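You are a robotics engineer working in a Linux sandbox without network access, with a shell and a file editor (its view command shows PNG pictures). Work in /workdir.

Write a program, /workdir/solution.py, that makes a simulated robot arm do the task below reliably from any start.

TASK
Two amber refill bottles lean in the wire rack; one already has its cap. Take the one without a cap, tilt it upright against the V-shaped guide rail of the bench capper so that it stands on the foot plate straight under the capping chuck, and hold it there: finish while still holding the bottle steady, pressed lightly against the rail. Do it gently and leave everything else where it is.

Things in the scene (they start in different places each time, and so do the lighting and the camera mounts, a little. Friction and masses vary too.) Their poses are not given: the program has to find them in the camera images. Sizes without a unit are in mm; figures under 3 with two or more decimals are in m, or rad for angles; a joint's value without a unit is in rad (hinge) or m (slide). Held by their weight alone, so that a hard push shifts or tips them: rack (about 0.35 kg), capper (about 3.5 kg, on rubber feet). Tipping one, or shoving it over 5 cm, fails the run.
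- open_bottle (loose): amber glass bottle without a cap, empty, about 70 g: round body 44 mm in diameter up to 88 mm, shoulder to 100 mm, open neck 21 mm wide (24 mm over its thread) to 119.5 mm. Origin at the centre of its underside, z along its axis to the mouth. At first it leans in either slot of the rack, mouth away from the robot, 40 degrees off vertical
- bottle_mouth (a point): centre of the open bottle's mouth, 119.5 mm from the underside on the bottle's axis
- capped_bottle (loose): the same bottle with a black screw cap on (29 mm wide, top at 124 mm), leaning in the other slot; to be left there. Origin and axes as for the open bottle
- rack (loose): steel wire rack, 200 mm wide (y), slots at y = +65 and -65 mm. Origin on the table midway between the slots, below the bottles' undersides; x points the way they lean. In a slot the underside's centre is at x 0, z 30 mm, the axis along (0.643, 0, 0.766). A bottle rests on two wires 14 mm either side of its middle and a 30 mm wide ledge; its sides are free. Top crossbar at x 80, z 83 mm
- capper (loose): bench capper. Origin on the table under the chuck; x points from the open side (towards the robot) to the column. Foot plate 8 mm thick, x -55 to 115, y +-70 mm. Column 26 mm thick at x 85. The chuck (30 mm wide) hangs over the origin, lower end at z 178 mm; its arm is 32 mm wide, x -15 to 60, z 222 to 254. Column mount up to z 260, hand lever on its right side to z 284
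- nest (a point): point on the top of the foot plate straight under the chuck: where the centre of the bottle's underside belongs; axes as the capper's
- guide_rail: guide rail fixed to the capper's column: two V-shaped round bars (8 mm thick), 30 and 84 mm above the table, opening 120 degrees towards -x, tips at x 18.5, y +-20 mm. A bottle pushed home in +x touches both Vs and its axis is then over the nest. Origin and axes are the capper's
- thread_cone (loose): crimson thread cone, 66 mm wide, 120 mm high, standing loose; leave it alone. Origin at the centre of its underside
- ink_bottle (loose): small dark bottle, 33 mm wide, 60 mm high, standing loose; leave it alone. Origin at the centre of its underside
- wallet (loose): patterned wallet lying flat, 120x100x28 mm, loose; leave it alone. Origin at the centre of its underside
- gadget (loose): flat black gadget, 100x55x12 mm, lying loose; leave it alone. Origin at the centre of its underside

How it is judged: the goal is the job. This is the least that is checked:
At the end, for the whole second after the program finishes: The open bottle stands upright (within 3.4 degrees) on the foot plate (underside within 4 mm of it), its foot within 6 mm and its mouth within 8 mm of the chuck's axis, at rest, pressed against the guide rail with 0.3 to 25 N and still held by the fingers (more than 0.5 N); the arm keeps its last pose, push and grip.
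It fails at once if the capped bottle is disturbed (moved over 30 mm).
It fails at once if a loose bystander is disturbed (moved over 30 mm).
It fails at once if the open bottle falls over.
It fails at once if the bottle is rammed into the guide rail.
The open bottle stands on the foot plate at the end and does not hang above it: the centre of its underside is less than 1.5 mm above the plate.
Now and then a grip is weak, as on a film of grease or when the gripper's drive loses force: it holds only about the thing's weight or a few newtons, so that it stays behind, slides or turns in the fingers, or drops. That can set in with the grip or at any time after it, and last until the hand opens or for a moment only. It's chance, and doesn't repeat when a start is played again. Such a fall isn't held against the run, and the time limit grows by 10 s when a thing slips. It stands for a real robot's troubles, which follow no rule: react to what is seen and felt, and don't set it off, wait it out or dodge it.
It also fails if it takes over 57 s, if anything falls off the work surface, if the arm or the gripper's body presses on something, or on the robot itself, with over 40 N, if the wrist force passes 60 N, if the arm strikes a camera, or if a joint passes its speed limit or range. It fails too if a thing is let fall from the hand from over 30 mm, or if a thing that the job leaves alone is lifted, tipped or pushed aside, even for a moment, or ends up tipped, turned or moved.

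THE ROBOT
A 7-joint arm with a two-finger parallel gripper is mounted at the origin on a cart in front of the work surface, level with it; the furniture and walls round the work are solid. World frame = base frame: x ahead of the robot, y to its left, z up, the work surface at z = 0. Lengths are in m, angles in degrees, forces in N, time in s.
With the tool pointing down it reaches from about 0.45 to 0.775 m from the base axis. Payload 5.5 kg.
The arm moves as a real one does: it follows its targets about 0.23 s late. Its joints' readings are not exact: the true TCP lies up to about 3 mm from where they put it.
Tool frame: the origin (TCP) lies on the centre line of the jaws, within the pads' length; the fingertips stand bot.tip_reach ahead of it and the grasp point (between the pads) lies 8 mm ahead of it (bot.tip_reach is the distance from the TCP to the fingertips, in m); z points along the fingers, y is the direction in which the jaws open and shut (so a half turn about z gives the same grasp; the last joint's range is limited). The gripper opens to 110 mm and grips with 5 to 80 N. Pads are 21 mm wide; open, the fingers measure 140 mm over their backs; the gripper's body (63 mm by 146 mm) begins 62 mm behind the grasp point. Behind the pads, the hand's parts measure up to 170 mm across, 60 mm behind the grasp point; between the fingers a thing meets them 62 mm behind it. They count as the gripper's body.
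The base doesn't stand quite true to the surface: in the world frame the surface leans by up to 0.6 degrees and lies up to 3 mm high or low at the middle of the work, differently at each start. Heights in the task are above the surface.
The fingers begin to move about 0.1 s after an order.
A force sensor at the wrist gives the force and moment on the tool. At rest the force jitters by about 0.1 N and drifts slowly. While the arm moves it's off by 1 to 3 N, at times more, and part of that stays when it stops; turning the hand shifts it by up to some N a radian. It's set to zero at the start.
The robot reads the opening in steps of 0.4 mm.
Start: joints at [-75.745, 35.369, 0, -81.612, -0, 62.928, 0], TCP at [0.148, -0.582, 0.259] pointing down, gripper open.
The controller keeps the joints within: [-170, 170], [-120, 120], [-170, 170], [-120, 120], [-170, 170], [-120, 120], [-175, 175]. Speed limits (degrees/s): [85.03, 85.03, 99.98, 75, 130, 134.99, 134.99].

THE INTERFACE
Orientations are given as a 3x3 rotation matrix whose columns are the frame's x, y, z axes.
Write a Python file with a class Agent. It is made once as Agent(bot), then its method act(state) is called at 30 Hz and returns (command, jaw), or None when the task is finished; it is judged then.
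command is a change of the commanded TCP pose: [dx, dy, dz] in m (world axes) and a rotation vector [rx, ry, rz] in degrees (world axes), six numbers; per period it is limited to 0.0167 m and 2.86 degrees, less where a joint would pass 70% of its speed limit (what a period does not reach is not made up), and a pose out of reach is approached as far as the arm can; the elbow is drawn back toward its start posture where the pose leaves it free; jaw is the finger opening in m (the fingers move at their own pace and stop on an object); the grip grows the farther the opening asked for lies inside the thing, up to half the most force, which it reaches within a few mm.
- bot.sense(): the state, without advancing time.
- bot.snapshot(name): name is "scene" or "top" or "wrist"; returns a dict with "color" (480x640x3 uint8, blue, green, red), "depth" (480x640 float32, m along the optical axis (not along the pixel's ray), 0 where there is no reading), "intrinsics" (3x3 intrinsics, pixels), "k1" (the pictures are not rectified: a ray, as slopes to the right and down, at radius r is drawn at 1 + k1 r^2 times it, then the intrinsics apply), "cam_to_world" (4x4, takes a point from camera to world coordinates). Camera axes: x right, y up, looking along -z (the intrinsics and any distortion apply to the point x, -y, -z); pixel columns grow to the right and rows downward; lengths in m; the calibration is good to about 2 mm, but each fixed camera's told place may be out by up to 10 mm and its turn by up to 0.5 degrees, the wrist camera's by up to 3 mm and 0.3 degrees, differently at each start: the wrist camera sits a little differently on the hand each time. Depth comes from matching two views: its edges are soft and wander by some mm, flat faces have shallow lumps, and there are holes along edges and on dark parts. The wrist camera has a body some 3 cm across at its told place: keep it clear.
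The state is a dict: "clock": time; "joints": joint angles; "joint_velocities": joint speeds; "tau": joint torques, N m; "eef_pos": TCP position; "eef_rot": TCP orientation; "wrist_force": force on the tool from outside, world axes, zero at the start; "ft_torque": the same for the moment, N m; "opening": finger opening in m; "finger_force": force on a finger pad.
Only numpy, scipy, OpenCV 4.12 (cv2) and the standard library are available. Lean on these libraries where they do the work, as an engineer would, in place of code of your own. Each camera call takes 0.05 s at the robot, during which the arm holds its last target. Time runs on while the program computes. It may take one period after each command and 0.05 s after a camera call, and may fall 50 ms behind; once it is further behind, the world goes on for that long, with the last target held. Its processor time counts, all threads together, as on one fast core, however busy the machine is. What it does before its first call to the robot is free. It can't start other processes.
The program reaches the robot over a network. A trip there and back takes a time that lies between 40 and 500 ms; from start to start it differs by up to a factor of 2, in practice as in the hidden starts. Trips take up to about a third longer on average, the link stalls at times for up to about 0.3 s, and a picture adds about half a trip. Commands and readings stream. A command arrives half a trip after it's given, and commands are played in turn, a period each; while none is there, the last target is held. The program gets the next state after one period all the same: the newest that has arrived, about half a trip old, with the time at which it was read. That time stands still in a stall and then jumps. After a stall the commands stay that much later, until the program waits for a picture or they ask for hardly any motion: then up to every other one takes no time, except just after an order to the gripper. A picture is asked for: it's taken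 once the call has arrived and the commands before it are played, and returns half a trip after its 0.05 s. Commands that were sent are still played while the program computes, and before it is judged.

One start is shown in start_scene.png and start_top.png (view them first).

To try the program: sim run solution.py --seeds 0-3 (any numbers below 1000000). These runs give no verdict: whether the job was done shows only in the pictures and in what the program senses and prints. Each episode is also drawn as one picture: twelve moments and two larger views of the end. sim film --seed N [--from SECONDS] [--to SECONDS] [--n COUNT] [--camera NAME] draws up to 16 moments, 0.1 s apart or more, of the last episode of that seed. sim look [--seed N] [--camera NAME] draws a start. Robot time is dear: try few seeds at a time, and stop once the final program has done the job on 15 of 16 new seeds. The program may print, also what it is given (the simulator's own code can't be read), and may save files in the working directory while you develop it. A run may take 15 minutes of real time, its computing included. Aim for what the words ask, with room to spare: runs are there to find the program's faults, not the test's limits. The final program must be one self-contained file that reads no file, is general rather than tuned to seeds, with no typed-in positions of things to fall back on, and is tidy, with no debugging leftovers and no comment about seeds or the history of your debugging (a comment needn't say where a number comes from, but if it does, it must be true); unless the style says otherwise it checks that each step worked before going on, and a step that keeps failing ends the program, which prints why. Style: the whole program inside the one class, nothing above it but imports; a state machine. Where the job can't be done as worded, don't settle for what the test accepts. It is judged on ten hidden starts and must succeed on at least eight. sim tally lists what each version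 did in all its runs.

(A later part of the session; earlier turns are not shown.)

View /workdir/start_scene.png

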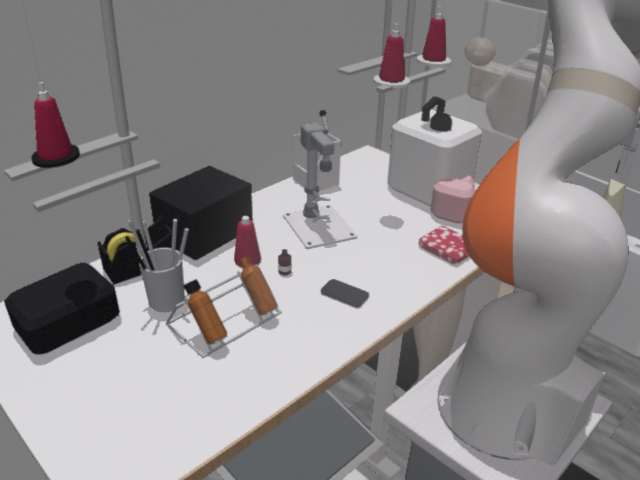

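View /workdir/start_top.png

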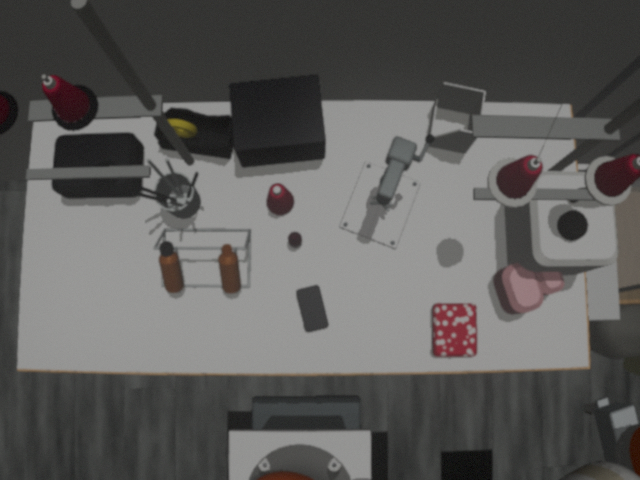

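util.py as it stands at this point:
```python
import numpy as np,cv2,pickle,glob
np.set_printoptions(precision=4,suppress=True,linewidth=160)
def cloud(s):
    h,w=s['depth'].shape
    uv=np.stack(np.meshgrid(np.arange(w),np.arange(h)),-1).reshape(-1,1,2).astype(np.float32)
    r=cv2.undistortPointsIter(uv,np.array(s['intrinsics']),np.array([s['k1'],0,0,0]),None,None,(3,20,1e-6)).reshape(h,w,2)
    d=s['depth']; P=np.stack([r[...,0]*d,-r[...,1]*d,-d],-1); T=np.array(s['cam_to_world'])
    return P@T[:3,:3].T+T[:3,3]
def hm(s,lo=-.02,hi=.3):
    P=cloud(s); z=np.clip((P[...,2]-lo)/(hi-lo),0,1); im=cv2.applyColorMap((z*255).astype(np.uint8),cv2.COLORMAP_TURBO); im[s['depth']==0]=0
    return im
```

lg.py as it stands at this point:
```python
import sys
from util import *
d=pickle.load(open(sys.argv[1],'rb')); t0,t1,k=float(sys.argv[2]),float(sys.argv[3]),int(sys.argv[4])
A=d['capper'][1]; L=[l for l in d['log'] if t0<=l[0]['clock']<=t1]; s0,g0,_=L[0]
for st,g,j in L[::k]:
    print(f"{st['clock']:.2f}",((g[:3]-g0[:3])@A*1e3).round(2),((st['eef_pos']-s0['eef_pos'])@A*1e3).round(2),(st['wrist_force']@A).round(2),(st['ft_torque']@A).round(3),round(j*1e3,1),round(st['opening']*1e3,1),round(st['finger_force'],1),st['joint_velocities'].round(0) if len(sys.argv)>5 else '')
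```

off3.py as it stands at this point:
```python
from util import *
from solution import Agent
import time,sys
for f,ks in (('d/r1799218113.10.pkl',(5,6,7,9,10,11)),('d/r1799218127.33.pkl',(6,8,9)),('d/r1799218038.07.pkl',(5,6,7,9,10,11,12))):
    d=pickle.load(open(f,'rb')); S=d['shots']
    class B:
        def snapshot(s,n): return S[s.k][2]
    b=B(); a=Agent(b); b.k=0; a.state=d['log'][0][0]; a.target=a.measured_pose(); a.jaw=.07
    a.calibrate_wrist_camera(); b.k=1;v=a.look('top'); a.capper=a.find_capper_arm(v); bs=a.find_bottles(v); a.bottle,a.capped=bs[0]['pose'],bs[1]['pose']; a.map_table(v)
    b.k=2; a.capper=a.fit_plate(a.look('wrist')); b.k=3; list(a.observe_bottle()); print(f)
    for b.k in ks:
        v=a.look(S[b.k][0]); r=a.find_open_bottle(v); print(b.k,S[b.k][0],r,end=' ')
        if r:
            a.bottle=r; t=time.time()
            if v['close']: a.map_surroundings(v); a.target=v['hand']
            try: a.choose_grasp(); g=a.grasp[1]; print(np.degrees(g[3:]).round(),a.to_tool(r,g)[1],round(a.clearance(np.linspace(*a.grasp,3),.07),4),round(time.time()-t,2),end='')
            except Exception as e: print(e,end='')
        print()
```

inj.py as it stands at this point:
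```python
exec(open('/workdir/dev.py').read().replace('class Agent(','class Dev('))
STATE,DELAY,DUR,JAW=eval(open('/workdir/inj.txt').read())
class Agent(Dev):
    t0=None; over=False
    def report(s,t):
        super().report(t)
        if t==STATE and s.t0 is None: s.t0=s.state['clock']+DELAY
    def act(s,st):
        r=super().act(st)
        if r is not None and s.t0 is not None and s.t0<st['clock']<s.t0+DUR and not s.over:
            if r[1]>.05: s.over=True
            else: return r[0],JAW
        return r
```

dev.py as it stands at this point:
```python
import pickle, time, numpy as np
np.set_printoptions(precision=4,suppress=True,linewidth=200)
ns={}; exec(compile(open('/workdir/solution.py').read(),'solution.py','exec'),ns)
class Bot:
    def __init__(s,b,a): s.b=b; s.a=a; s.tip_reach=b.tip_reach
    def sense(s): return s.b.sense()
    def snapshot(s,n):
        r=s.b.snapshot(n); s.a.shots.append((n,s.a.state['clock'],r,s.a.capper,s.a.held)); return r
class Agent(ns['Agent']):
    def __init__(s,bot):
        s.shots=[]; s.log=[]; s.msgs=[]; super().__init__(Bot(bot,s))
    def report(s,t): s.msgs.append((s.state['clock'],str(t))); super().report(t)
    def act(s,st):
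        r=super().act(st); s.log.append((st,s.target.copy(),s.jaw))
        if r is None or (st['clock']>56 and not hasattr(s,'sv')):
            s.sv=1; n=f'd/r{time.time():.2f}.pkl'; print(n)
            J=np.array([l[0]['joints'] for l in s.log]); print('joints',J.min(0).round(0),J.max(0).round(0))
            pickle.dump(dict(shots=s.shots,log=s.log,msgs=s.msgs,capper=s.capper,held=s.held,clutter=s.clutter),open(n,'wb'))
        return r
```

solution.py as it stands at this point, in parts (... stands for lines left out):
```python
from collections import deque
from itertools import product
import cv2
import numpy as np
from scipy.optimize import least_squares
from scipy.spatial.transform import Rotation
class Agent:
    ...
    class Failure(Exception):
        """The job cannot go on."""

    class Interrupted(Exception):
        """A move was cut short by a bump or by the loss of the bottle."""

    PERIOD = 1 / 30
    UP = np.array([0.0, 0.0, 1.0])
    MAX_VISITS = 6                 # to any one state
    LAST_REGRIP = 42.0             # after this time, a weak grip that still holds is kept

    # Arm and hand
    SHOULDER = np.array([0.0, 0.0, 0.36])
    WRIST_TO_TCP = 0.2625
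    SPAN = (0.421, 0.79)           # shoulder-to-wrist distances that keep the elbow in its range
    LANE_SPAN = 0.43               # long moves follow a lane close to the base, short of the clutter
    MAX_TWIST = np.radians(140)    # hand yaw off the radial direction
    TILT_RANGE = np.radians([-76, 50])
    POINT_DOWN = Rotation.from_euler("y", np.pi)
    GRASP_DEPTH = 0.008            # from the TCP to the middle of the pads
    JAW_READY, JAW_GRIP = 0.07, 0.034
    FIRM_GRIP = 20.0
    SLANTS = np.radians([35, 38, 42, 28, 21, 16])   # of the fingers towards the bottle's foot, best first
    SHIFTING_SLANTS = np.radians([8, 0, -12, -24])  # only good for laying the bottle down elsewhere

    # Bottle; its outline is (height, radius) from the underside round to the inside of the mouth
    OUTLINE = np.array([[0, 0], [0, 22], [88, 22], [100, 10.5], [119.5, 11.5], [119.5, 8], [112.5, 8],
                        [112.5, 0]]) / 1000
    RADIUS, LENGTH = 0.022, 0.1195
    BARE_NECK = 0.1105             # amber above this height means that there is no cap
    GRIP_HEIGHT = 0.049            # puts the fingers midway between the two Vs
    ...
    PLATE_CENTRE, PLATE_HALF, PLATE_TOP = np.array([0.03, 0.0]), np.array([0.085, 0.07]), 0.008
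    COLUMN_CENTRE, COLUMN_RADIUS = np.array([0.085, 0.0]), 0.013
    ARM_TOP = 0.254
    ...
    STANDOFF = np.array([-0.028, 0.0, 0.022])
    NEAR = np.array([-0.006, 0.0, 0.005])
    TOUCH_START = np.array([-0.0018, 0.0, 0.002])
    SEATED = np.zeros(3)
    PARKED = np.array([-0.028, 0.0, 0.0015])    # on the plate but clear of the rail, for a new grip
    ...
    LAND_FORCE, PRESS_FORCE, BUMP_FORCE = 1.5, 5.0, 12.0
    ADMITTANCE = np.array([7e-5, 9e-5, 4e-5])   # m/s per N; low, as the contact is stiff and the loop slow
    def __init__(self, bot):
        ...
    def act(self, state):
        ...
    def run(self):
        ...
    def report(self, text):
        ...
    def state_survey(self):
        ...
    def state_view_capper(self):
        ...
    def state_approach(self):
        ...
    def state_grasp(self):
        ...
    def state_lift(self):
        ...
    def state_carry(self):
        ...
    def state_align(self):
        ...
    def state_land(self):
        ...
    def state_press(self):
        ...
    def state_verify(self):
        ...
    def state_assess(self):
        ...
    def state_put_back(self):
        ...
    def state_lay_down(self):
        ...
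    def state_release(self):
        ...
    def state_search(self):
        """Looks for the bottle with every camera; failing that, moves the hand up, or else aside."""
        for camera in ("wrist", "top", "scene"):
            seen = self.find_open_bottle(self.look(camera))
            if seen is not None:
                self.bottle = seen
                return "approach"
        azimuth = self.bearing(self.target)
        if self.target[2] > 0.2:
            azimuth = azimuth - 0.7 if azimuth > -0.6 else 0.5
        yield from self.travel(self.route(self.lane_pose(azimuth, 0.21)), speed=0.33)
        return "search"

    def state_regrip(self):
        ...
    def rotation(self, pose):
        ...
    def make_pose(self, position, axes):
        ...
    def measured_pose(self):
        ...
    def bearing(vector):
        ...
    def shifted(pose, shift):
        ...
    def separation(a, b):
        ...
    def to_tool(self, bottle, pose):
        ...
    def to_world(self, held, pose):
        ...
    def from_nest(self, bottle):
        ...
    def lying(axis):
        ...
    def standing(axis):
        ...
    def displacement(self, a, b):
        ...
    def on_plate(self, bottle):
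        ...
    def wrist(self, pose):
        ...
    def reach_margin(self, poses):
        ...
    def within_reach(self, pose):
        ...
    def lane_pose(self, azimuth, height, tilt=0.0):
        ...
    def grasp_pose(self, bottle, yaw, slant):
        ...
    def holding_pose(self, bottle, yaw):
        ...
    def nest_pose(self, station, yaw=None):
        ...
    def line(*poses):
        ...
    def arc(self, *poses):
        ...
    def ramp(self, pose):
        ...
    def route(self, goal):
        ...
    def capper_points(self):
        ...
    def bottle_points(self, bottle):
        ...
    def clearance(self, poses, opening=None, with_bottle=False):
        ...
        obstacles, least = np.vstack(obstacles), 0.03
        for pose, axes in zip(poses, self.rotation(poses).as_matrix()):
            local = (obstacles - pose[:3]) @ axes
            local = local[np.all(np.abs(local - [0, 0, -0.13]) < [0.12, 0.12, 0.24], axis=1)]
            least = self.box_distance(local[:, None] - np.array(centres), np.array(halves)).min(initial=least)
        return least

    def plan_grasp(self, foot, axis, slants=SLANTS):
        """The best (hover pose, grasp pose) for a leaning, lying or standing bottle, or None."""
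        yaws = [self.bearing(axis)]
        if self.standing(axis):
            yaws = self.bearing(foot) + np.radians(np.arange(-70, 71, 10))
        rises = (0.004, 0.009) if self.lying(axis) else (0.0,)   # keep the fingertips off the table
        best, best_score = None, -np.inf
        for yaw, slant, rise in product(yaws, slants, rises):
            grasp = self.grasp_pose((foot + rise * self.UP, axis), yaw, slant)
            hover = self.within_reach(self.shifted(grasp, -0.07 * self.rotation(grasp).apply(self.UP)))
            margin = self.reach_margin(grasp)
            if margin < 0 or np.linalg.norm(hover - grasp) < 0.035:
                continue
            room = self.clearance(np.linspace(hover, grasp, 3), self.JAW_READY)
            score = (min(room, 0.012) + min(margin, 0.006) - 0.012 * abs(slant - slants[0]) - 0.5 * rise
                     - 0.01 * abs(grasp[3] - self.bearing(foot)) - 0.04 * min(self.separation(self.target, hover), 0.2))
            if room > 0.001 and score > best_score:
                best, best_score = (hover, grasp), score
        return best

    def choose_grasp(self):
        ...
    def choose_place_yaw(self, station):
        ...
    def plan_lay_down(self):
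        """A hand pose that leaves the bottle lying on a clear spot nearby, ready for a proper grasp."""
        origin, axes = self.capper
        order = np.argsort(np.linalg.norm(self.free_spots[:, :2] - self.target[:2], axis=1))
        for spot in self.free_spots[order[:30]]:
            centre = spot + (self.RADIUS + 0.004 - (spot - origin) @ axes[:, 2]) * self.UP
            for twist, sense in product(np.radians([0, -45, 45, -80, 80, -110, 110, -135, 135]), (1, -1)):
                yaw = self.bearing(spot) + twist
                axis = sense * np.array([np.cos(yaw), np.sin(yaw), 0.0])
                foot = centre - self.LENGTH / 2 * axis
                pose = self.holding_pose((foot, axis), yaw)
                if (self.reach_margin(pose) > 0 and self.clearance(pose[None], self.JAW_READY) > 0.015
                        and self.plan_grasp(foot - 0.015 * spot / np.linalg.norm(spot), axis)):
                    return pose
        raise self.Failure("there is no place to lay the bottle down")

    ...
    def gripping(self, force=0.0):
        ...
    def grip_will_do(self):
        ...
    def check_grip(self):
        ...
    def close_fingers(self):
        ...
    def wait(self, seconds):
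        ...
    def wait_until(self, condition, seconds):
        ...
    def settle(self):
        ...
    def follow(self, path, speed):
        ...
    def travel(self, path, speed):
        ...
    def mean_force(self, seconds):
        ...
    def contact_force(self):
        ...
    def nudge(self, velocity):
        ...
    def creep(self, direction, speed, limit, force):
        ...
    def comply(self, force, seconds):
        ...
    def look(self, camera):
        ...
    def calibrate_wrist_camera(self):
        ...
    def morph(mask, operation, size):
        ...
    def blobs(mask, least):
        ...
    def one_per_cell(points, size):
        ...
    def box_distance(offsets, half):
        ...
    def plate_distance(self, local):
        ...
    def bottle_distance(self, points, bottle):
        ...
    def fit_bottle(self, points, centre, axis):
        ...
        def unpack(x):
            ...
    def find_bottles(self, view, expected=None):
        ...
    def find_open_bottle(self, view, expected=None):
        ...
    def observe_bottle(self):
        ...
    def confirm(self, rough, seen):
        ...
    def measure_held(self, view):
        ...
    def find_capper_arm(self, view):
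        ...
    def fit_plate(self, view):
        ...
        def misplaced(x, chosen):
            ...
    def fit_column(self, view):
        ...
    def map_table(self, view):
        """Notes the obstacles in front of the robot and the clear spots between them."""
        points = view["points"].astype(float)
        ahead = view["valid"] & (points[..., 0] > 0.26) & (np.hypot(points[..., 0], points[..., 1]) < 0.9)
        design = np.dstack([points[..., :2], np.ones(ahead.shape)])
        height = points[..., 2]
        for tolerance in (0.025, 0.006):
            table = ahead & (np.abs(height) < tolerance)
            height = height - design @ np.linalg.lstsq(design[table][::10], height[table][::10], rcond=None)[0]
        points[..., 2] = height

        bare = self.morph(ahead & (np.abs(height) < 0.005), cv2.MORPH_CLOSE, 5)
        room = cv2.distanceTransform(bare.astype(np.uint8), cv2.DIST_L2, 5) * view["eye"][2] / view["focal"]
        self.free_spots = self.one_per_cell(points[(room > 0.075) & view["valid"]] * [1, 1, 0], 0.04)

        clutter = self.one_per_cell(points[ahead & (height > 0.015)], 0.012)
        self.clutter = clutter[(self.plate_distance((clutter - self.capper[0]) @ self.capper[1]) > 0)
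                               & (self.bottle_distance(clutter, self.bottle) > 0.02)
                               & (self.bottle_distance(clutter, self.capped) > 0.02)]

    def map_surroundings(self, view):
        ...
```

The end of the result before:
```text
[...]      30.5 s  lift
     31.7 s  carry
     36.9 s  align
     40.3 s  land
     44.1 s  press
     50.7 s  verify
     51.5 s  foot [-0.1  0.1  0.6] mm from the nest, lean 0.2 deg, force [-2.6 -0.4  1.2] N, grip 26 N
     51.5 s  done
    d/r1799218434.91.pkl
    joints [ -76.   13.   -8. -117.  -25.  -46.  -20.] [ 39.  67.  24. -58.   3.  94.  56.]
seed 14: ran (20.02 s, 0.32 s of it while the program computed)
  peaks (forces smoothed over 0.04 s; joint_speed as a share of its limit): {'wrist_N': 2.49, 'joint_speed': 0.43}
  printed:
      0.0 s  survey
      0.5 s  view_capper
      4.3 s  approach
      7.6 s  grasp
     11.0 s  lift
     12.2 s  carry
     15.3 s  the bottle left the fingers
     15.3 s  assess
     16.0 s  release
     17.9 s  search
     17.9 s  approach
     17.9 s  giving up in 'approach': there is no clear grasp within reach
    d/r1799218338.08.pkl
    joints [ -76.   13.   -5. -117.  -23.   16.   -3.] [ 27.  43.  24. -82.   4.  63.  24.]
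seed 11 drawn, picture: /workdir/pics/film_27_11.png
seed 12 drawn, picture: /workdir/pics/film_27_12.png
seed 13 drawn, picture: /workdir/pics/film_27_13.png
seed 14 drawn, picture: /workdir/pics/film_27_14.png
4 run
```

```bash
cd /workdir; cat > shots.py <<'E'
from util import *
import sys
rows=[]
for spec in sys.argv[1:]:
    f,k=spec.split(':');d=pickle.load(open(f,'rb'));S=d['shots'][int(k):int(k)+12]
    ims=[]
    for i,s in enumerate(S):
        im=cv2.resize(s[2]['color'],(320,240)); cv2.putText(im,f'{i+int(k)} {s[0]} {s[1]:.1f}',(5,15),0,.5,(255,0,0),2); ims.append(im)
        if s[4] is not None: print(f[-9:],i+int(k),s[4])
    ims+=[ims[0]*0]*(12-len(ims)); rows+=[np.hstack(ims[:6]),np.hstack(ims[6:])]
cv2.imwrite('m.png',np.vstack(rows))
E
python3 shots.py d/r1799218450.18.pkl:5 d/r1799218434.91.pkl:6 d/r1799218338.08.pkl:4 d/r1799218431.41.pkl:5; python3 lg.py d/r1799218434.91.pkl 29.5 52 20
```

View /workdir/m.png

```text
50.18.pkl 9 (array([0.0481, 0.    , 0.0018]), array([-0.9781,  0.    ,  0.2079]))
50.18.pkl 12 (array([ 0.0488, -0.    ,  0.0017]), array([-0.9781,  0.    ,  0.2079]))
50.18.pkl 15 (array([ 0.0488, -0.    ,  0.0017]), array([-0.9781,  0.    ,  0.2079]))
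34.91.pkl 9 (array([ 0.0407, -0.    ,  0.0341]), array([-0.8829,  0.    , -0.4695]))
34.91.pkl 12 (array([ 0.0407, -0.    ,  0.0341]), array([-0.8829,  0.    , -0.4695]))
34.91.pkl 13 (array([ 0.0406, -0.0003,  0.0343]), array([-0.8817,  0.0049, -0.4718]))
34.91.pkl 14 (array([ 0.0408, -0.    ,  0.0341]), array([-0.8829,  0.001 , -0.4696]))
34.91.pkl 15 (array([ 0.0408, -0.0003,  0.0342]), array([-0.8823,  0.0035, -0.4706]))
38.08.pkl 4 (array([ 0.0401, -0.    ,  0.0361]), array([-0.8192,  0.    , -0.5736]))
31.41.pkl 9 (array([-0.0491, -0.    ,  0.0051]), array([ 0.9903, -0.    ,  0.1392]))
31.41.pkl 14 (array([ 0.0378, -0.    ,  0.0394]), array([-0.8192,  0.    , -0.5736]))
31.41.pkl 15 (array([0.0379, 0.0003, 0.0395]), array([-0.8176, -0.0062, -0.5758]))
31.41.pkl 16 (array([0.0381, 0.0002, 0.0393]), array([-0.8193, -0.004 , -0.5734]))
29.52 [0. 0. 0.] [0. 0. 0.] [ 0.84 -0.08 -0.18] [-0.055 -0.957 -0.005] 70.0 69.8 0.0 
30.18 [0. 0. 0.] [ 0.1   0.1  -0.47] [ 1.05  0.11 -0.5 ] [-0.064 -0.954 -0.005] 43.0 56.5 0.0 
30.85 [-2.    0.05  6.42] [ 0.1   0.11 -0.45] [ 0.87 -0.17 -0.55] [-0.07  -0.997 -0.001] 34.0 43.3 26.3 
31.51 [-4.46  0.12 14.32] [-3.97  0.21 12.75] [ 0.62  0.3  -0.34] [-0.068 -1.013 -0.   ] 34.0 43.3 26.3 
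32.51 [-18.32  -1.56  32.15] [-5.09  0.13 14.67] [ 2.28 -0.2  -0.87] [-0.057 -1.077 -0.012] 34.0 43.3 26.3 
33.17 [-51.86  -3.59  74.42] [-32.04  -2.68  49.79] [ 1.06  1.61 -0.72] [-0.019 -0.669  0.005] 34.0 43.3 26.3 
33.83 [-77.62 -31.75 104.11] [-65.16  -3.42  90.45] [-0.03 -0.42  0.24] [ 0.027 -0.163 -0.003] 34.0 43.3 26.3 
34.51 [ -63.39 -122.94   87.53] [-81.78 -78.93 102.79] [-0.69 -0.06  0.67] [-0.027  0.     0.01 ] 34.0 43.3 26.3 
35.17 [  33.03 -154.26   43.58] [ -22.63 -137.18   65.09] [-1.94 -0.38  1.59] [0.058 0.382 0.008] 34.0 43.3 26.3 
35.83 [ 102.32 -162.71   36.59] [  66.8  -160.91   34.62] [0.66 0.77 0.47] [0.069 0.984 0.019] 34.0 43.3 26.3 
36.51 [ 113.83 -160.51   41.73] [ 112.2  -160.98   39.86] [ 1.   -0.08 -1.7 ] [-0.015  1.389  0.019] 34.0 43.3 26.3 
37.42 [ 115.   -160.48   40.64] [ 113.9  -160.39   41.21] [-0.13 -0.08 -1.05] [-0.012  1.4    0.024] 34.0 43.3 26.3 
38.09 [ 129.24 -160.22   27.47] [ 120.93 -160.28   34.75] [-0.66 -0.13 -0.46] [-0.009  1.399  0.011] 34.0 43.3 26.3 
38.76 [ 134.8  -160.12   22.34] [ 133.83 -160.01   22.79] [ 0.59 -0.02 -0.22] [-0.003  1.417  0.039] 34.0 43.3 26.3 
39.66 [ 138.65 -160.19   19.71] [ 134.89 -160.01   21.81] [ 0.34 -0.3  -0.63] [0.014 1.402 0.017] 34.0 43.3 26.3 
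40.33 [ 138.9  -160.19   19.54] [ 138.78 -160.08   19.17] [ 0.7   0.34 -0.56] [0.005 1.41  0.021] 34.0 43.3 26.3 
41.00 [ 138.9  -160.19   19.45] [ 138.98 -160.08   19.02] [ 0.37 -0.13 -0.68] [-0.006  1.411  0.022] 34.0 43.3 26.3 
41.67 [ 138.9  -160.19   18.88] [ 138.98 -160.08   18.71] [ 0.36 -0.19 -0.78] [-0.003  1.406  0.022] 34.0 43.3 26.3 
42.33 [ 138.9  -160.19   18.31] [ 138.98 -160.08   18.14] [ 0.66  0.32 -0.5 ] [-0.002  1.419  0.023] 34.0 43.3 26.3 
43.00 [ 138.9  -160.19   17.74] [ 139.04 -160.09   17.65] [0.23 0.21 1.24] [-0.019  1.158  0.025] 34.0 43.3 26.3 
43.66 [ 138.9  -160.19   18.  ] [ 139.02 -160.09   17.53] [ 0.58 -0.02 -0.28] [-0.018  1.274  0.025] 34.0 43.3 26.3 
44.33 [ 139.1  -160.18   17.97] [ 139.02 -160.09   17.53] [ 0.37 -0.15  0.11] [-0.025  1.3    0.014] 34.0 43.3 26.3 
45.00 [ 139.56 -160.18   17.95] [ 139.41 -160.09   17.51] [ 0.32  0.31 -0.02] [-0.012  1.285  0.006] 34.0 43.3 26.3 
45.67 [ 140.03 -160.18   17.93] [ 139.88 -160.08   17.49] [ 0.44 -0.22 -0.01] [-0.018  1.268  0.016] 34.0 43.3 26.3 
46.33 [ 140.5  -160.18   17.91] [ 140.34 -160.08   17.48] [ 0.33 -0.11  0.24] [-0.018  1.256  0.003] 34.0 43.3 26.3 
47.00 [ 140.96 -160.18   17.92] [ 140.77 -160.15   17.46] [-1.23 -0.92  1.29] [-0.099  1.285 -0.117] 34.0 43.3 26.3 
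47.67 [ 140.88 -160.18   17.92] [ 140.98 -160.19   17.42] [-0.63 -1.29  0.08] [-0.114  1.39  -0.183] 34.0 43.3 26.3 
48.33 [ 141.06 -160.25   17.91] [ 141.01 -160.19   17.41] [-1.18 -1.31  0.98] [-0.085  1.382 -0.132] 34.0 43.3 26.3 
49.00 [ 141.19 -160.31   17.91] [ 141.15 -160.23   17.39] [-1.97 -1.05  0.79] [-0.07   1.404 -0.092] 34.0 43.3 26.3 
49.67 [ 141.31 -160.36   17.91] [ 141.26 -160.27   17.36] [-1.94 -0.77  0.55] [-0.061  1.443 -0.069] 34.0 43.3 26.3 
50.33 [ 141.43 -160.41   17.9 ] [ 141.37 -160.3    17.35] [-1.88 -0.66  0.62] [-0.038  1.461 -0.051] 34.0 43.3 26.3 
51.26 [ 141.49 -160.42   17.89] [ 141.5  -160.33   17.34] [-2.14 -0.39  0.7 ] [-0.033  1.471 -0.011] 34.0 43.3 26.3
```

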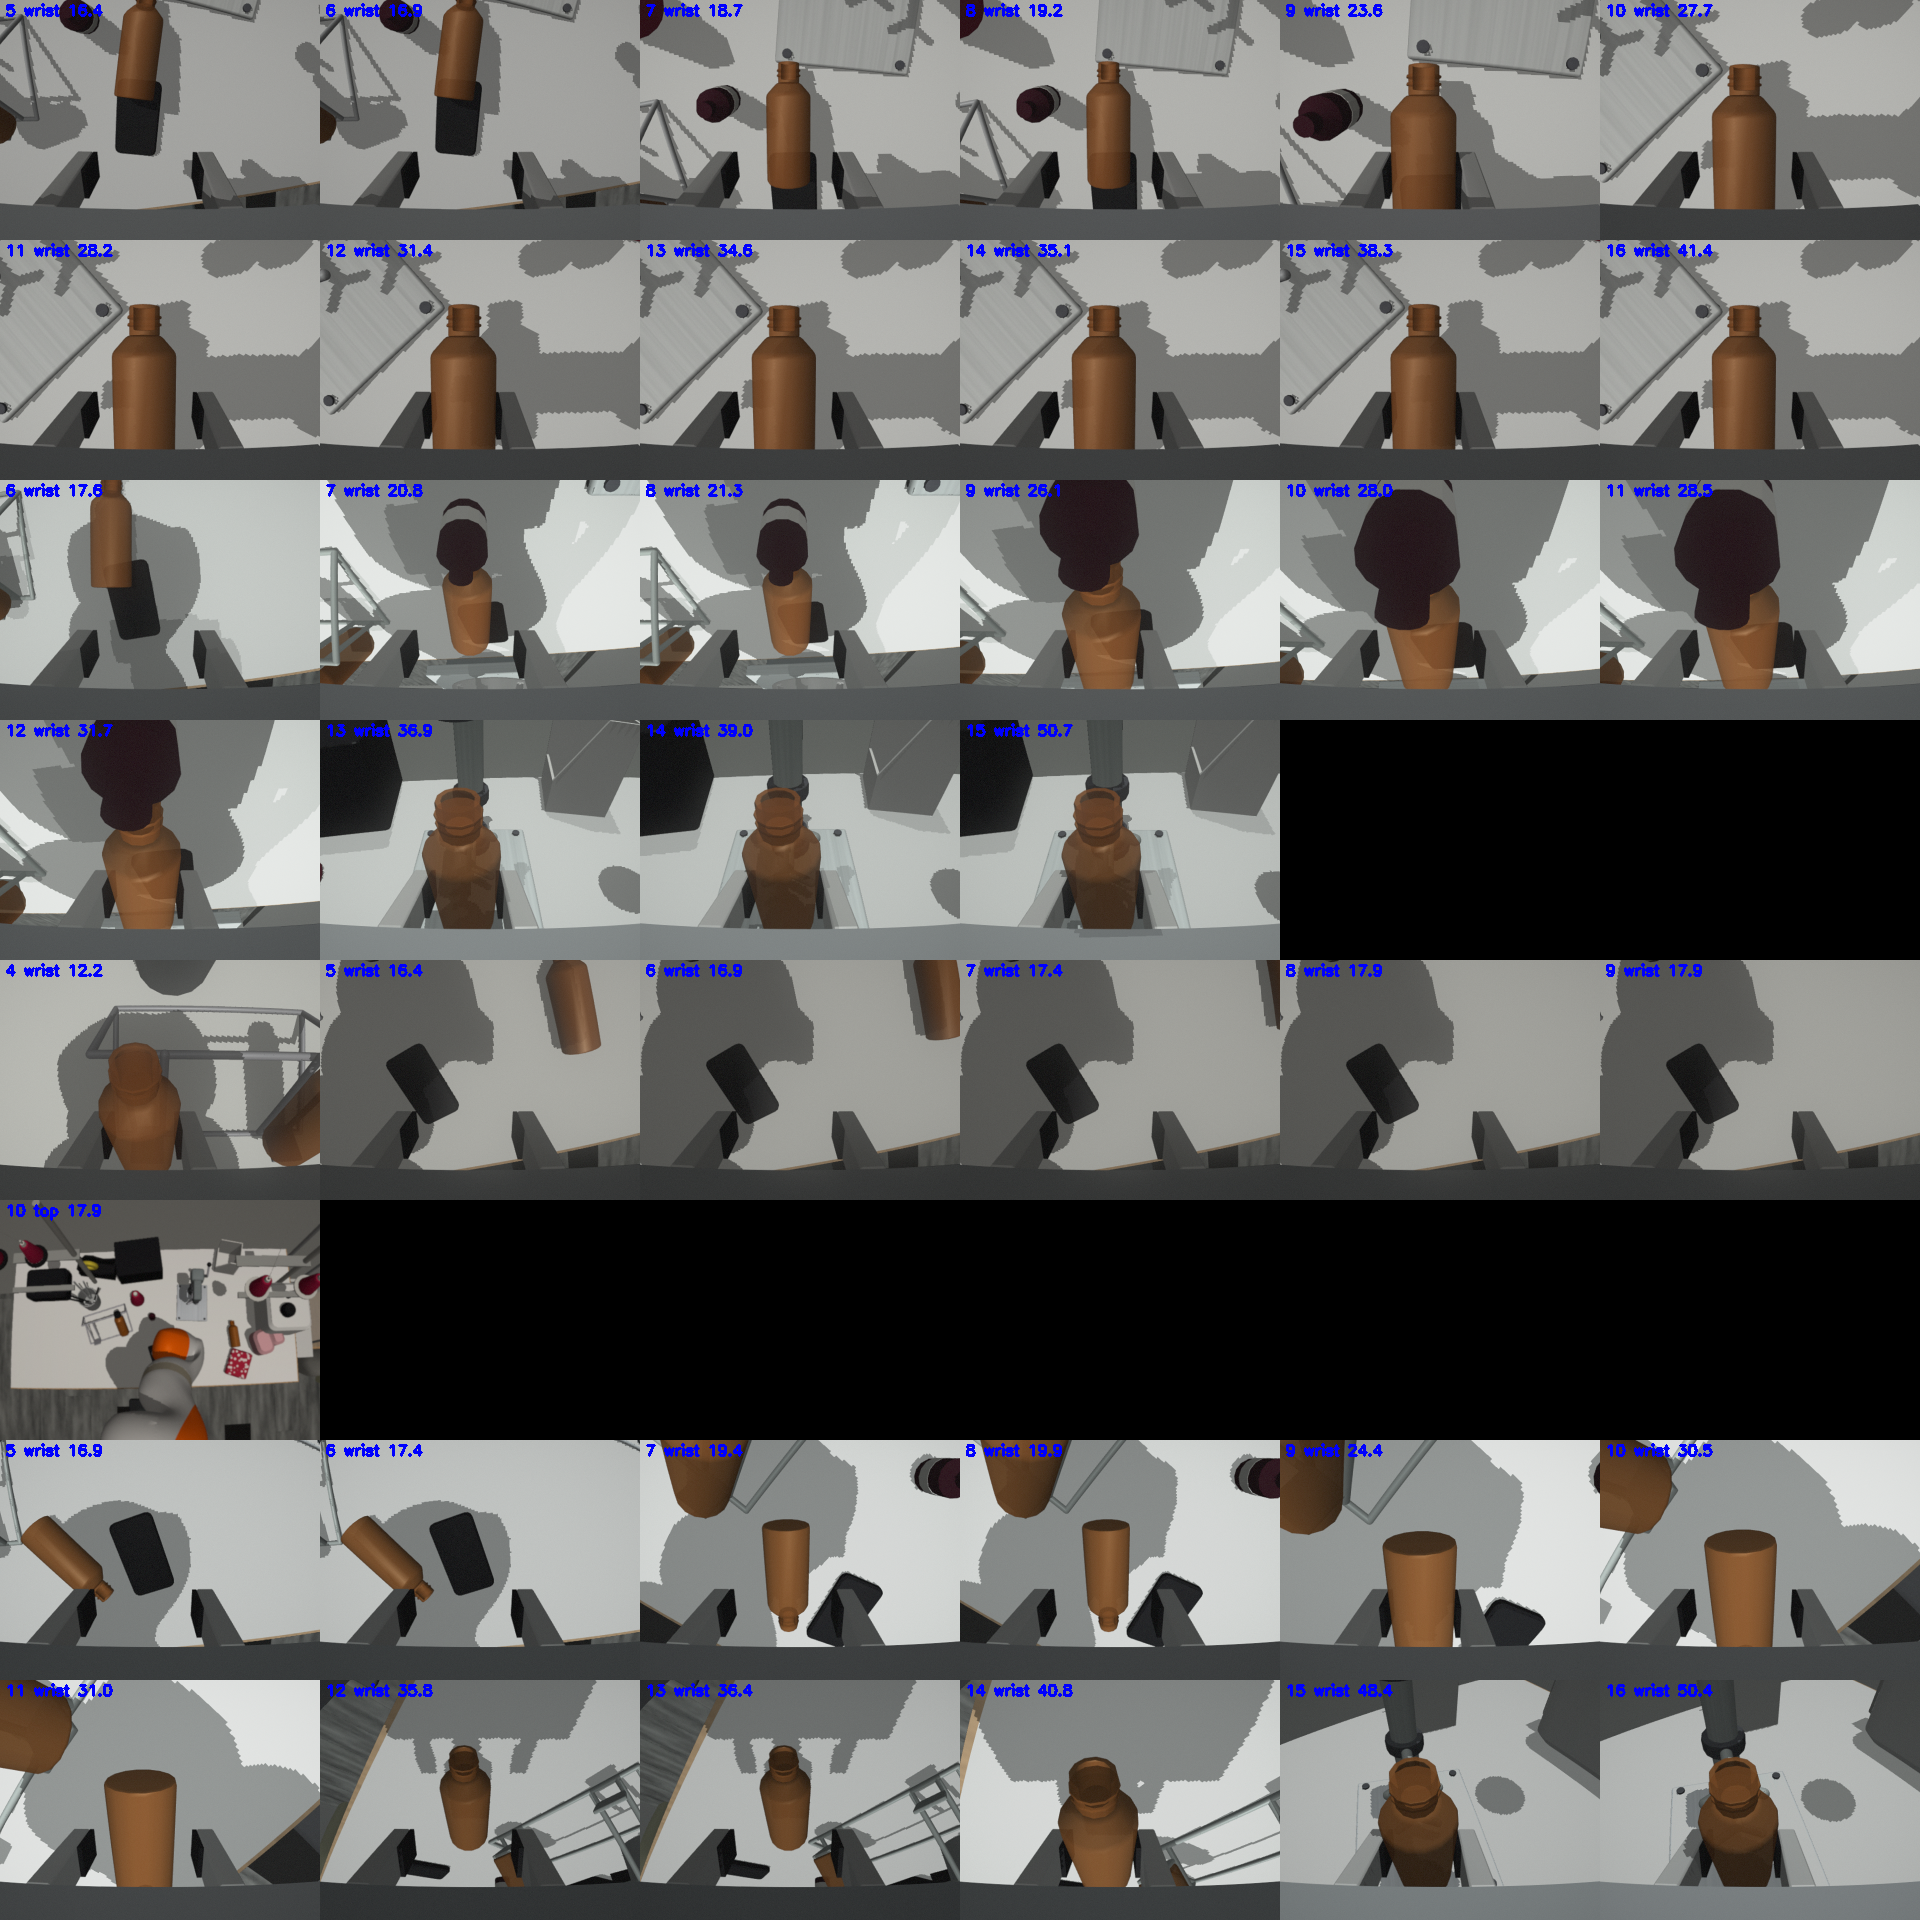

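```bash
cd /workdir; python3 - <<'E'
from util import *
for f in sorted(glob.glob('d/r*')):
    d=pickle.load(open(f,'rb')); o=[];last=-9
    for st,g,j in d['log']:
        v=st['finger_force']
        if abs(v-last)>2.5: o.append((round(st['clock'],1),round(v,1),round(st['opening']*1e3,1))); last=v
    print(f[-10:],[tuple(map(float,x)) for x in o[1:]])
E
cat > off3.py <<'E'
from util import *
from solution import Agent
import time,sys
f='d/r1799218338.08.pkl'
d=pickle.load(open(f,'rb')); S=d['shots']
class B:
    def snapshot(s,n): return S[s.k][2]
b=B(); a=Agent(b); b.k=0; a.state=d['log'][0][0]; a.target=a.measured_pose(); a.jaw=.07
a.calibrate_wrist_camera(); b.k=1;v=a.look('top'); a.capper=a.find_capper_arm(v); bs=a.find_bottles(v); a.bottle,a.capped=bs[0]['pose'],bs[1]['pose']; a.map_table(v)
b.k=2; a.capper=a.fit_plate(a.look('wrist')); b.k=3; list(a.observe_bottle())
b.k=10; r=a.find_open_bottle(a.look('top')); print(r)
for sl in (35,16,8,0,-12,-24):
    g=a.grasp_pose((r[0]+[0,0,.004],r[1]),a.bearing(r[1]),np.radians(sl)); h=a.shifted(g,-.07*a.rotation(g).apply(a.UP)); print(sl,a.reach_margin(g),a.clearance(g[None],.07),a.clearance(h[None],.07))
C=a.clutter; im=np.zeros((700,1500,3),np.uint8)
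for p in C[np.argsort(C[:,2])]: cv2.circle(im,(int(750-p[1]*1e3),int(950-p[0]*1e3)),3,cv2.applyColorMap(np.uint8([[min(p[2]/.45,1)*255]]),cv2.COLORMAP_TURBO)[0,0].tolist(),-1)
for p in a.free_spots: cv2.circle(im,(int(750-p[1]*1e3),int(950-p[0]*1e3)),2,(255,255,255),-1)
for p in np.vstack([a.bottle_points(r),a.capper_points()]): cv2.circle(im,(int(750-p[1]*1e3),int(950-p[0]*1e3)),1,(255,0,255),-1)
cv2.imwrite('m.png',im)
E
python3 off3.py
```

View /workdir/m.png

```text
489.70.pkl [(12.3, 39.9, 43.3)]
501.55.pkl [(12.4, 40.0, 43.3), (20.9, 7.0, 43.7), (21.0, 40.0, 43.3)]
902.25.pkl [(10.2, 24.0, 43.7), (10.3, 40.0, 43.3)]
908.44.pkl [(10.2, 40.0, 43.3)]
917.89.pkl [(11.0, 40.0, 43.3)]
948.84.pkl [(12.0, 39.1, 43.7), (12.2, 16.8, 43.7), (12.3, 9.3, 44.1), (14.8, 0.0, 45.6), (19.7, 39.0, 43.7)]
449.52.pkl [(11.1, 39.0, 43.7), (18.3, 20.4, 43.7), (18.3, 3.6, 44.1), (18.4, 0.9, 44.5), (32.2, 7.2, 44.1), (32.3, 40.0, 43.3)]
640.05.pkl [(10.5, 38.9, 43.7), (15.7, 0.0, 45.6), (32.9, 40.0, 43.3)]
644.24.pkl [(10.5, 38.9, 43.7), (15.7, 0.0, 45.6), (32.9, 40.0, 43.3)]
867.20.pkl [(10.3, 39.0, 43.7), (17.3, 0.0, 46.4), (19.8, 39.3, 43.7)]
038.07.pkl [(10.6, 40.0, 43.3), (15.8, 0.0, 46.4), (16.1, 21.2, 36.7), (16.2, 38.4, 36.3), (16.9, 0.0, 41.0), (34.5, 40.0, 43.3)]
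113.10.pkl [(11.0, 5.5, 44.1), (11.1, 40.0, 43.3), (15.3, 0.0, 44.9)]
127.33.pkl [(12.7, 23.9, 43.7), (12.8, 40.0, 43.3), (17.1, 0.0, 44.9)]
338.08.pkl [(10.9, 5.8, 44.1), (11.0, 40.0, 43.3), (15.2, 0.0, 44.9)]
431.41.pkl [(11.5, 23.8, 43.7), (11.5, 40.0, 43.3), (15.7, 2.6, 44.1), (15.7, 0.0, 47.6), (23.2, 40.0, 43.3), (30.4, 0.0, 44.9), (39.6, 40.0, 43.3)]
434.91.pkl [(11.6, 40.0, 43.3), (15.9, 0.0, 46.4), (24.8, 40.0, 43.3), (25.0, 30.0, 43.3), (25.1, 14.3, 43.3), (25.1, 11.4, 43.3), (27.9, 0.0, 48.4), (30.5, 40.1, 43.3), (30.7, 30.4, 43.3), (30.7, 27.2, 43.3)]
450.18.pkl [(11.0, 5.5, 44.1), (11.0, 40.0, 43.3), (15.2, 2.6, 44.1), (15.3, 0.0, 47.6), (22.4, 40.0, 43.3), (27.6, 0.0, 44.9), (30.2, 40.0, 43.3), (34.5, 0.1, 43.7), (37.1, 40.0, 43.3), (41.3, 0.0, 44.9), (43.9, 40.0, 43.3), (48.2, 0.0, 48.0), (50.9, 40.0, 43.3), (55.1, 0.0, 44.9)]
(array([ 0.4495, -0.374 ,  0.0257]), array([ 0.9859,  0.1586, -0.0539]))
35 0.035778329724586166 -0.032599611796312475 -0.04773449283487506
16 0.10265393514944277 -0.04704814475571143 -0.06976146748950328
8 0.13096848051240184 -0.04067235179534124 -0.05294058081667545
0 0.15852288001581893 -0.008381127554367346 -0.008600220699396283
-12 0.17206576007630664 -0.003724091702907273 0.02877272364800238
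-24 0.1394063100118666 -0.004375499717501674 0.028555493624552633
```

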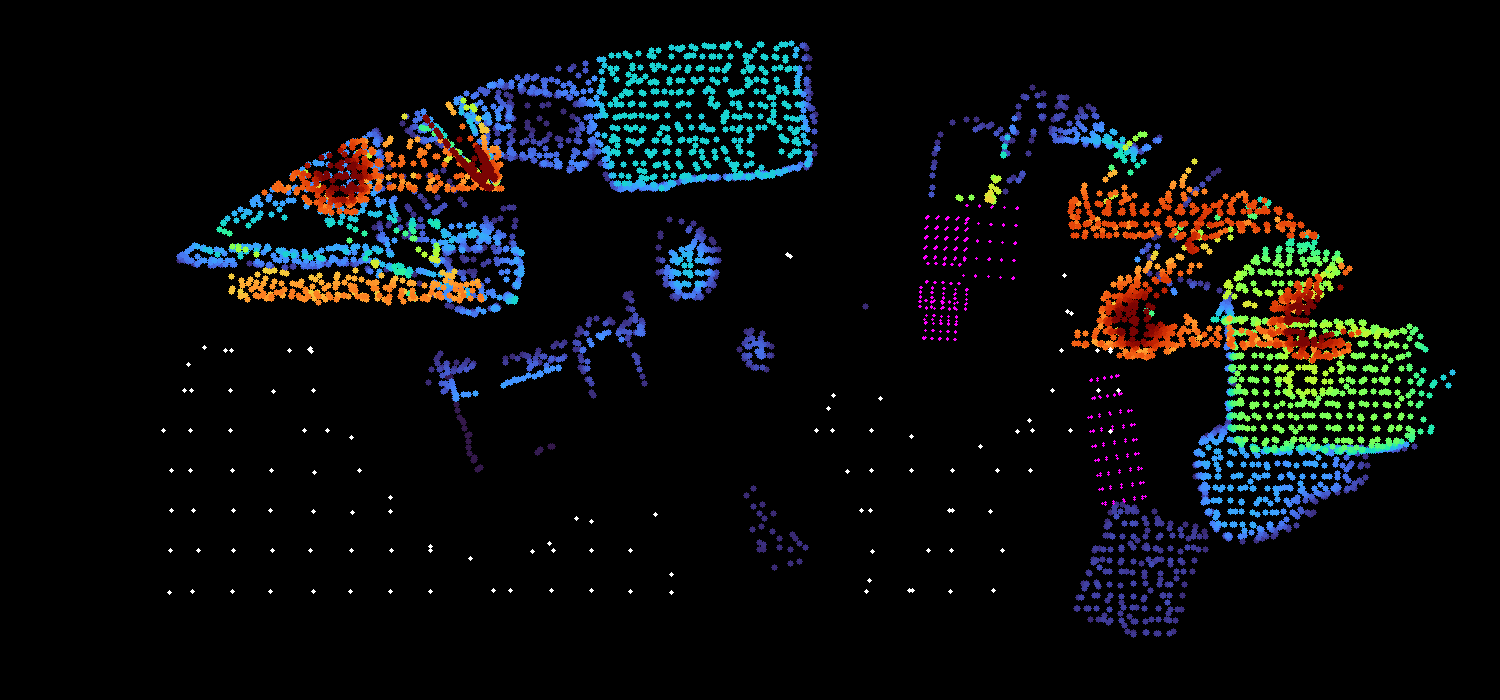

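```bash
cd /workdir; python3 - <<'E'
s=open('solution.py').read()
def rep(a,b):
    global s
    assert s.count(a)==1,a
    s=s.replace(a,b)
def between(a,b,new):
    global s
    i=s.index(a); j=s.index(b,i); s=s[:i]+new+s[j:]
rep("    FIRM_GRIP = 20.0\n","    FIRM_GRIP = 33.0               # a sound grip reads 40 N\n")
rep("MAX_VISITS = 6 ","MAX_VISITS = 7 ")
rep("def plan_grasp(self, foot, axis, slants=SLANTS):","def plan_grasp(self, foot, axis, slants=SLANTS, spare=0.0):")
rep('''standing bottle, or None."""''','''standing bottle, or None.

        It must leave the given spare distance to obstacles and to the limits of reach.
        """''')
rep("if margin < 0 or np","if margin < spare or np")
rep("if room > 0.001 and","if room > 0.001 + spare and")
rep("self.plan_grasp(foot - 0.015 * spot / np.linalg.norm(spot), axis)","self.plan_grasp(foot, axis, self.SLANTS[:4], spare=0.012)")
rep('''        self.free_spots = self.one_per_cell(points[(room > 0.075) & view["valid"]] * [1, 1, 0], 0.04)
''','''        spots = self.one_per_cell(points[(room > 0.075) & view["valid"]] * [1, 1, 0], 0.04)
        self.free_spots = spots[self.plate_distance((spots - self.capper[0]) @ self.capper[1]) > 0.09]
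''')
rep('''            if seen is not None:
                self.bottle = seen
                return "approach"
''','''            if seen is not None:
                before, self.bottle = self.bottle, seen
                if self.displacement(before, seen) < 0.02:
                    return "approach"
                yield from self.wait(0.5)   # it may still be rolling
                return "search"
''')
open('solution.py','w').write(s)
E
echo "('carry',2.8,0.3,0.05)" > inj.txt; sim run inj.py --seeds 11; sim run dev.py --seeds 20-27
```

```text
seed 11: stopped at 57.00 s: out of time (57.0 s, 0.33 s of it while the program computed)
  peaks (forces smoothed over 0.04 s; joint_speed as a share of its limit): {'wrist_N': 4.06, 'joint_speed': 0.62}
  printed:
      0.0 s  survey
      0.5 s  view_capper
      4.4 s  approach
      7.7 s  grasp
     11.0 s  lift
     12.2 s  carry
     15.3 s  the bottle left the fingers
     15.3 s  assess
     16.0 s  release
     17.0 s  approach
     19.2 s  grasp
     22.4 s  lift
     23.6 s  carry
     23.6 s  the bottle cannot be stood on the foot plate as it is held
     23.6 s  lay_down
     28.1 s  release
     28.9 s  approach
     33.8 s  grasp
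     37.0 s  lift
     38.2 s  carry
     44.1 s  align
     47.4 s  land
     51.0 s  press
    d/r1799218687.36.pkl
    joints [ -76.   13.  -53. -118.  -21.  -17.   -0.] [ 45.  76.  23. -82.  31.  63.  82.]
seed 11 drawn, picture: /workdir/pics/film_28_11.png
1 run
seed 20: ran (34.44 s, 0.29 s of it while the program computed)
  peaks (forces smoothed over 0.04 s; joint_speed as a share of its limit): {'wrist_N': 5.56, 'joint_speed': 0.42}
  printed:
      0.0 s  survey
      0.5 s  view_capper
      4.5 s  approach
      7.5 s  grasp
     10.8 s  lift
     11.9 s  carry
     17.5 s  align
     20.9 s  land
     25.0 s  press
     32.2 s  verify
     33.0 s  foot [ 0.5 -0.4  0.2] mm from the nest, lean 0.3 deg, force [-4.8 -0.1  2.1] N, grip 40 N
     33.0 s  done
    d/r1799218770.95.pkl
    joints [ -76.   13.   -0. -118.  -32.  -22.  -44.] [ 12.  69.  44. -82.   0.  63.  26.]
seed 21: ran (34.08 s, 0.33 s of it while the program computed)
  peaks (forces smoothed over 0.04 s; joint_speed as a share of its limit): {'wrist_N': 5.13, 'joint_speed': 0.46}
  printed:
      0.0 s  survey
      0.5 s  view_capper
      4.2 s  approach
      7.5 s  grasp
     11.0 s  lift
     12.2 s  carry
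     18.4 s  align
     21.6 s  land
     25.3 s  press
     31.9 s  verify
     32.7 s  foot [ 0.2 -0.3  0.6] mm from the nest, lean 0.1 deg, force [-4.7 -0.3  2.1] N, grip 40 N
     32.7 s  done
    d/r1799218774.59.pkl
    joints [ -76.   13.   -5. -117.  -25.  -23.  -40.] [ 29.  66.  42. -82.   6.  63.  32.]
seed 22: ran (39.37 s, 0.15 s of it while the program computed)
  peaks (forces smoothed over 0.04 s; joint_speed as a share of its limit): {'wrist_N': 4.67, 'joint_speed': 0.43}
  printed:
      0.0 s  survey
      0.6 s  view_capper
      4.5 s  approach
      7.9 s  grasp
     11.2 s  lift
     12.5 s  the bottle did not follow the hand, or the grip is weak
     12.5 s  put_back
     13.3 s  release
     13.7 s  grasp
     16.1 s  lift
     17.3 s  carry
     23.0 s  align
     26.3 s  land
     30.3 s  press
     37.1 s  verify
     37.9 s  foot [ 0.4 -0.1  0.2] mm from the nest, lean 0.2 deg, force [-3.7 -1.2  1.9] N, grip 40 N
     37.9 s  done
    d/r1799218796.76.pkl
    joints [ -76.   13.   -3. -117.  -25.  -32.  -29.] [ 30.  62.  33. -82.   4.  63.  37.]
seed 23: ran (31.41 s, 0.2 s of it while the program computed)
  peaks (forces smoothed over 0.04 s; joint_speed as a share of its limit): {'wrist_N': 4.49, 'joint_speed': 0.42}
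  printed:
      0.0 s  survey
      0.4 s  view_capper
      4.3 s  approach
      6.9 s  grasp
     10.3 s  lift
     11.5 s  carry
     16.3 s  align
     19.5 s  land
     22.9 s  press
     29.3 s  verify
     30.0 s  foot [ 0.2 -0.4  0.6] mm from the nest, lean 0.1 deg, force [-4.5 -0.4  2. ] N, grip 40 N
     30.0 s  done
    d/r1799218769.13.pkl
    joints [ -76.   13.   -0. -118.  -29.  -32.  -25.] [  5.  61.  31. -82.   0.  63.  17.]
seed 24: ran (37.42 s, 0.46 s of it while the program computed)
  peaks (forces smoothed over 0.04 s; joint_speed as a share of its limit): {'wrist_N': 4.79, 'joint_speed': 0.42}
  printed:
      0.0 s  survey
      0.6 s  view_capper
      4.4 s  approach
      7.3 s  grasp
     10.8 s  lift
     12.0 s  the bottle did not follow the hand, or the grip is weak
     12.0 s  put_back
     13.4 s  release
     13.8 s  grasp
     15.9 s  lift
     17.1 s  carry
     22.2 s  align
     25.5 s  land
     29.0 s  press
     35.2 s  verify
     36.0 s  foot [ 0.2 -0.6  0.7] mm from the nest, lean 0.2 deg, force [-4.  -1.1  2.4] N, grip 40 N
     36.0 s  done
    d/r1799218868.32.pkl
    joints [ -76.   13.  -11. -118.  -25.  -43.   -0.] [ 12.  55.  23. -82.   8.  63.  31.]
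seed 25: ran (31.24 s, 0.27 s of it while the program computed)
  peaks (forces smoothed over 0.04 s; joint_speed as a share of its limit): {'wrist_N': 4.67, 'joint_speed': 0.42}
  printed:
      0.0 s  survey
      0.5 s  view_capper
      4.3 s  approach
      7.1 s  grasp
     10.3 s  lift
     11.5 s  carry
     16.5 s  align
     19.8 s  land
     23.1 s  press
     29.1 s  verify
     29.8 s  foot [ 0.1 -0.6  1. ] mm from the nest, lean 0.2 deg, force [-4.4 -0.7  2.1] N, grip 40 N
     29.8 s  done
    d/r1799218850.70.pkl
    joints [ -76.   13.   -0. -118.  -28.  -34.  -24.] [  9.  60.  29. -82.   0.  63.  27.]
seed 26: ran (33.84 s, 0.46 s of it while the program computed)
  peaks (forces smoothed over 0.04 s; joint_speed as a share of its limit): {'wrist_N': 5.14, 'joint_speed': 0.58}
  printed:
      0.0 s  survey
      0.5 s  view_capper
      4.4 s  approach
      7.8 s  grasp
     11.2 s  lift
     12.3 s  carry
     17.9 s  align
     21.2 s  land
     25.0 s  press
     31.7 s  verify
     32.4 s  foot [ 0.3 -0.1  0.5] mm from the nest, lean 0.1 deg, force [-3.6 -1.2  2.3] N, grip 40 N
     32.4 s  done
    d/r1799218864.79.pkl
    joints [ -76.   13.   -8. -117.  -27.  -42.   -1.] [ 35.  56.  24. -82.   6.  63.  53.]
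seed 27: ran (33.18 s, 0.44 s of it while the program computed)
  peaks (forces smoothed over 0.04 s; joint_speed as a share of its limit): {'wrist_N': 5.3, 'joint_speed': 0.42}
  printed:
      0.0 s  survey
      0.5 s  view_capper
      4.4 s  approach
      7.7 s  grasp
     11.2 s  lift
     12.4 s  carry
     18.0 s  align
     21.4 s  land
     24.7 s  press
     31.0 s  verify
     31.8 s  foot [0.4 0.3 1. ] mm from the nest, lean 0.3 deg, force [-4.5 -0.1  2.4] N, grip 40 N
     31.8 s  done
    d/r1799218892.68.pkl
    joints [ -76.   13.   -8. -117.  -19.  -42.   -2.] [ 32.  56.  23. -82.   7.  63.  42.]
seed 20 drawn, picture: /workdir/pics/film_36_20.png
seed 21 drawn, picture: /workdir/pics/film_36_21.png
seed 22 drawn, picture: /workdir/pics/film_36_22.png
seed 23 drawn, picture: /workdir/pics/film_36_23.png
seed 24 drawn, picture: /workdir/pics/film_36_24.png
seed 25 drawn, picture: /workdir/pics/film_36_25.png
seed 26 drawn, picture: /workdir/pics/film_36_26.png
seed 27 drawn, picture: /workdir/pics/film_36_27.png
8 run
```

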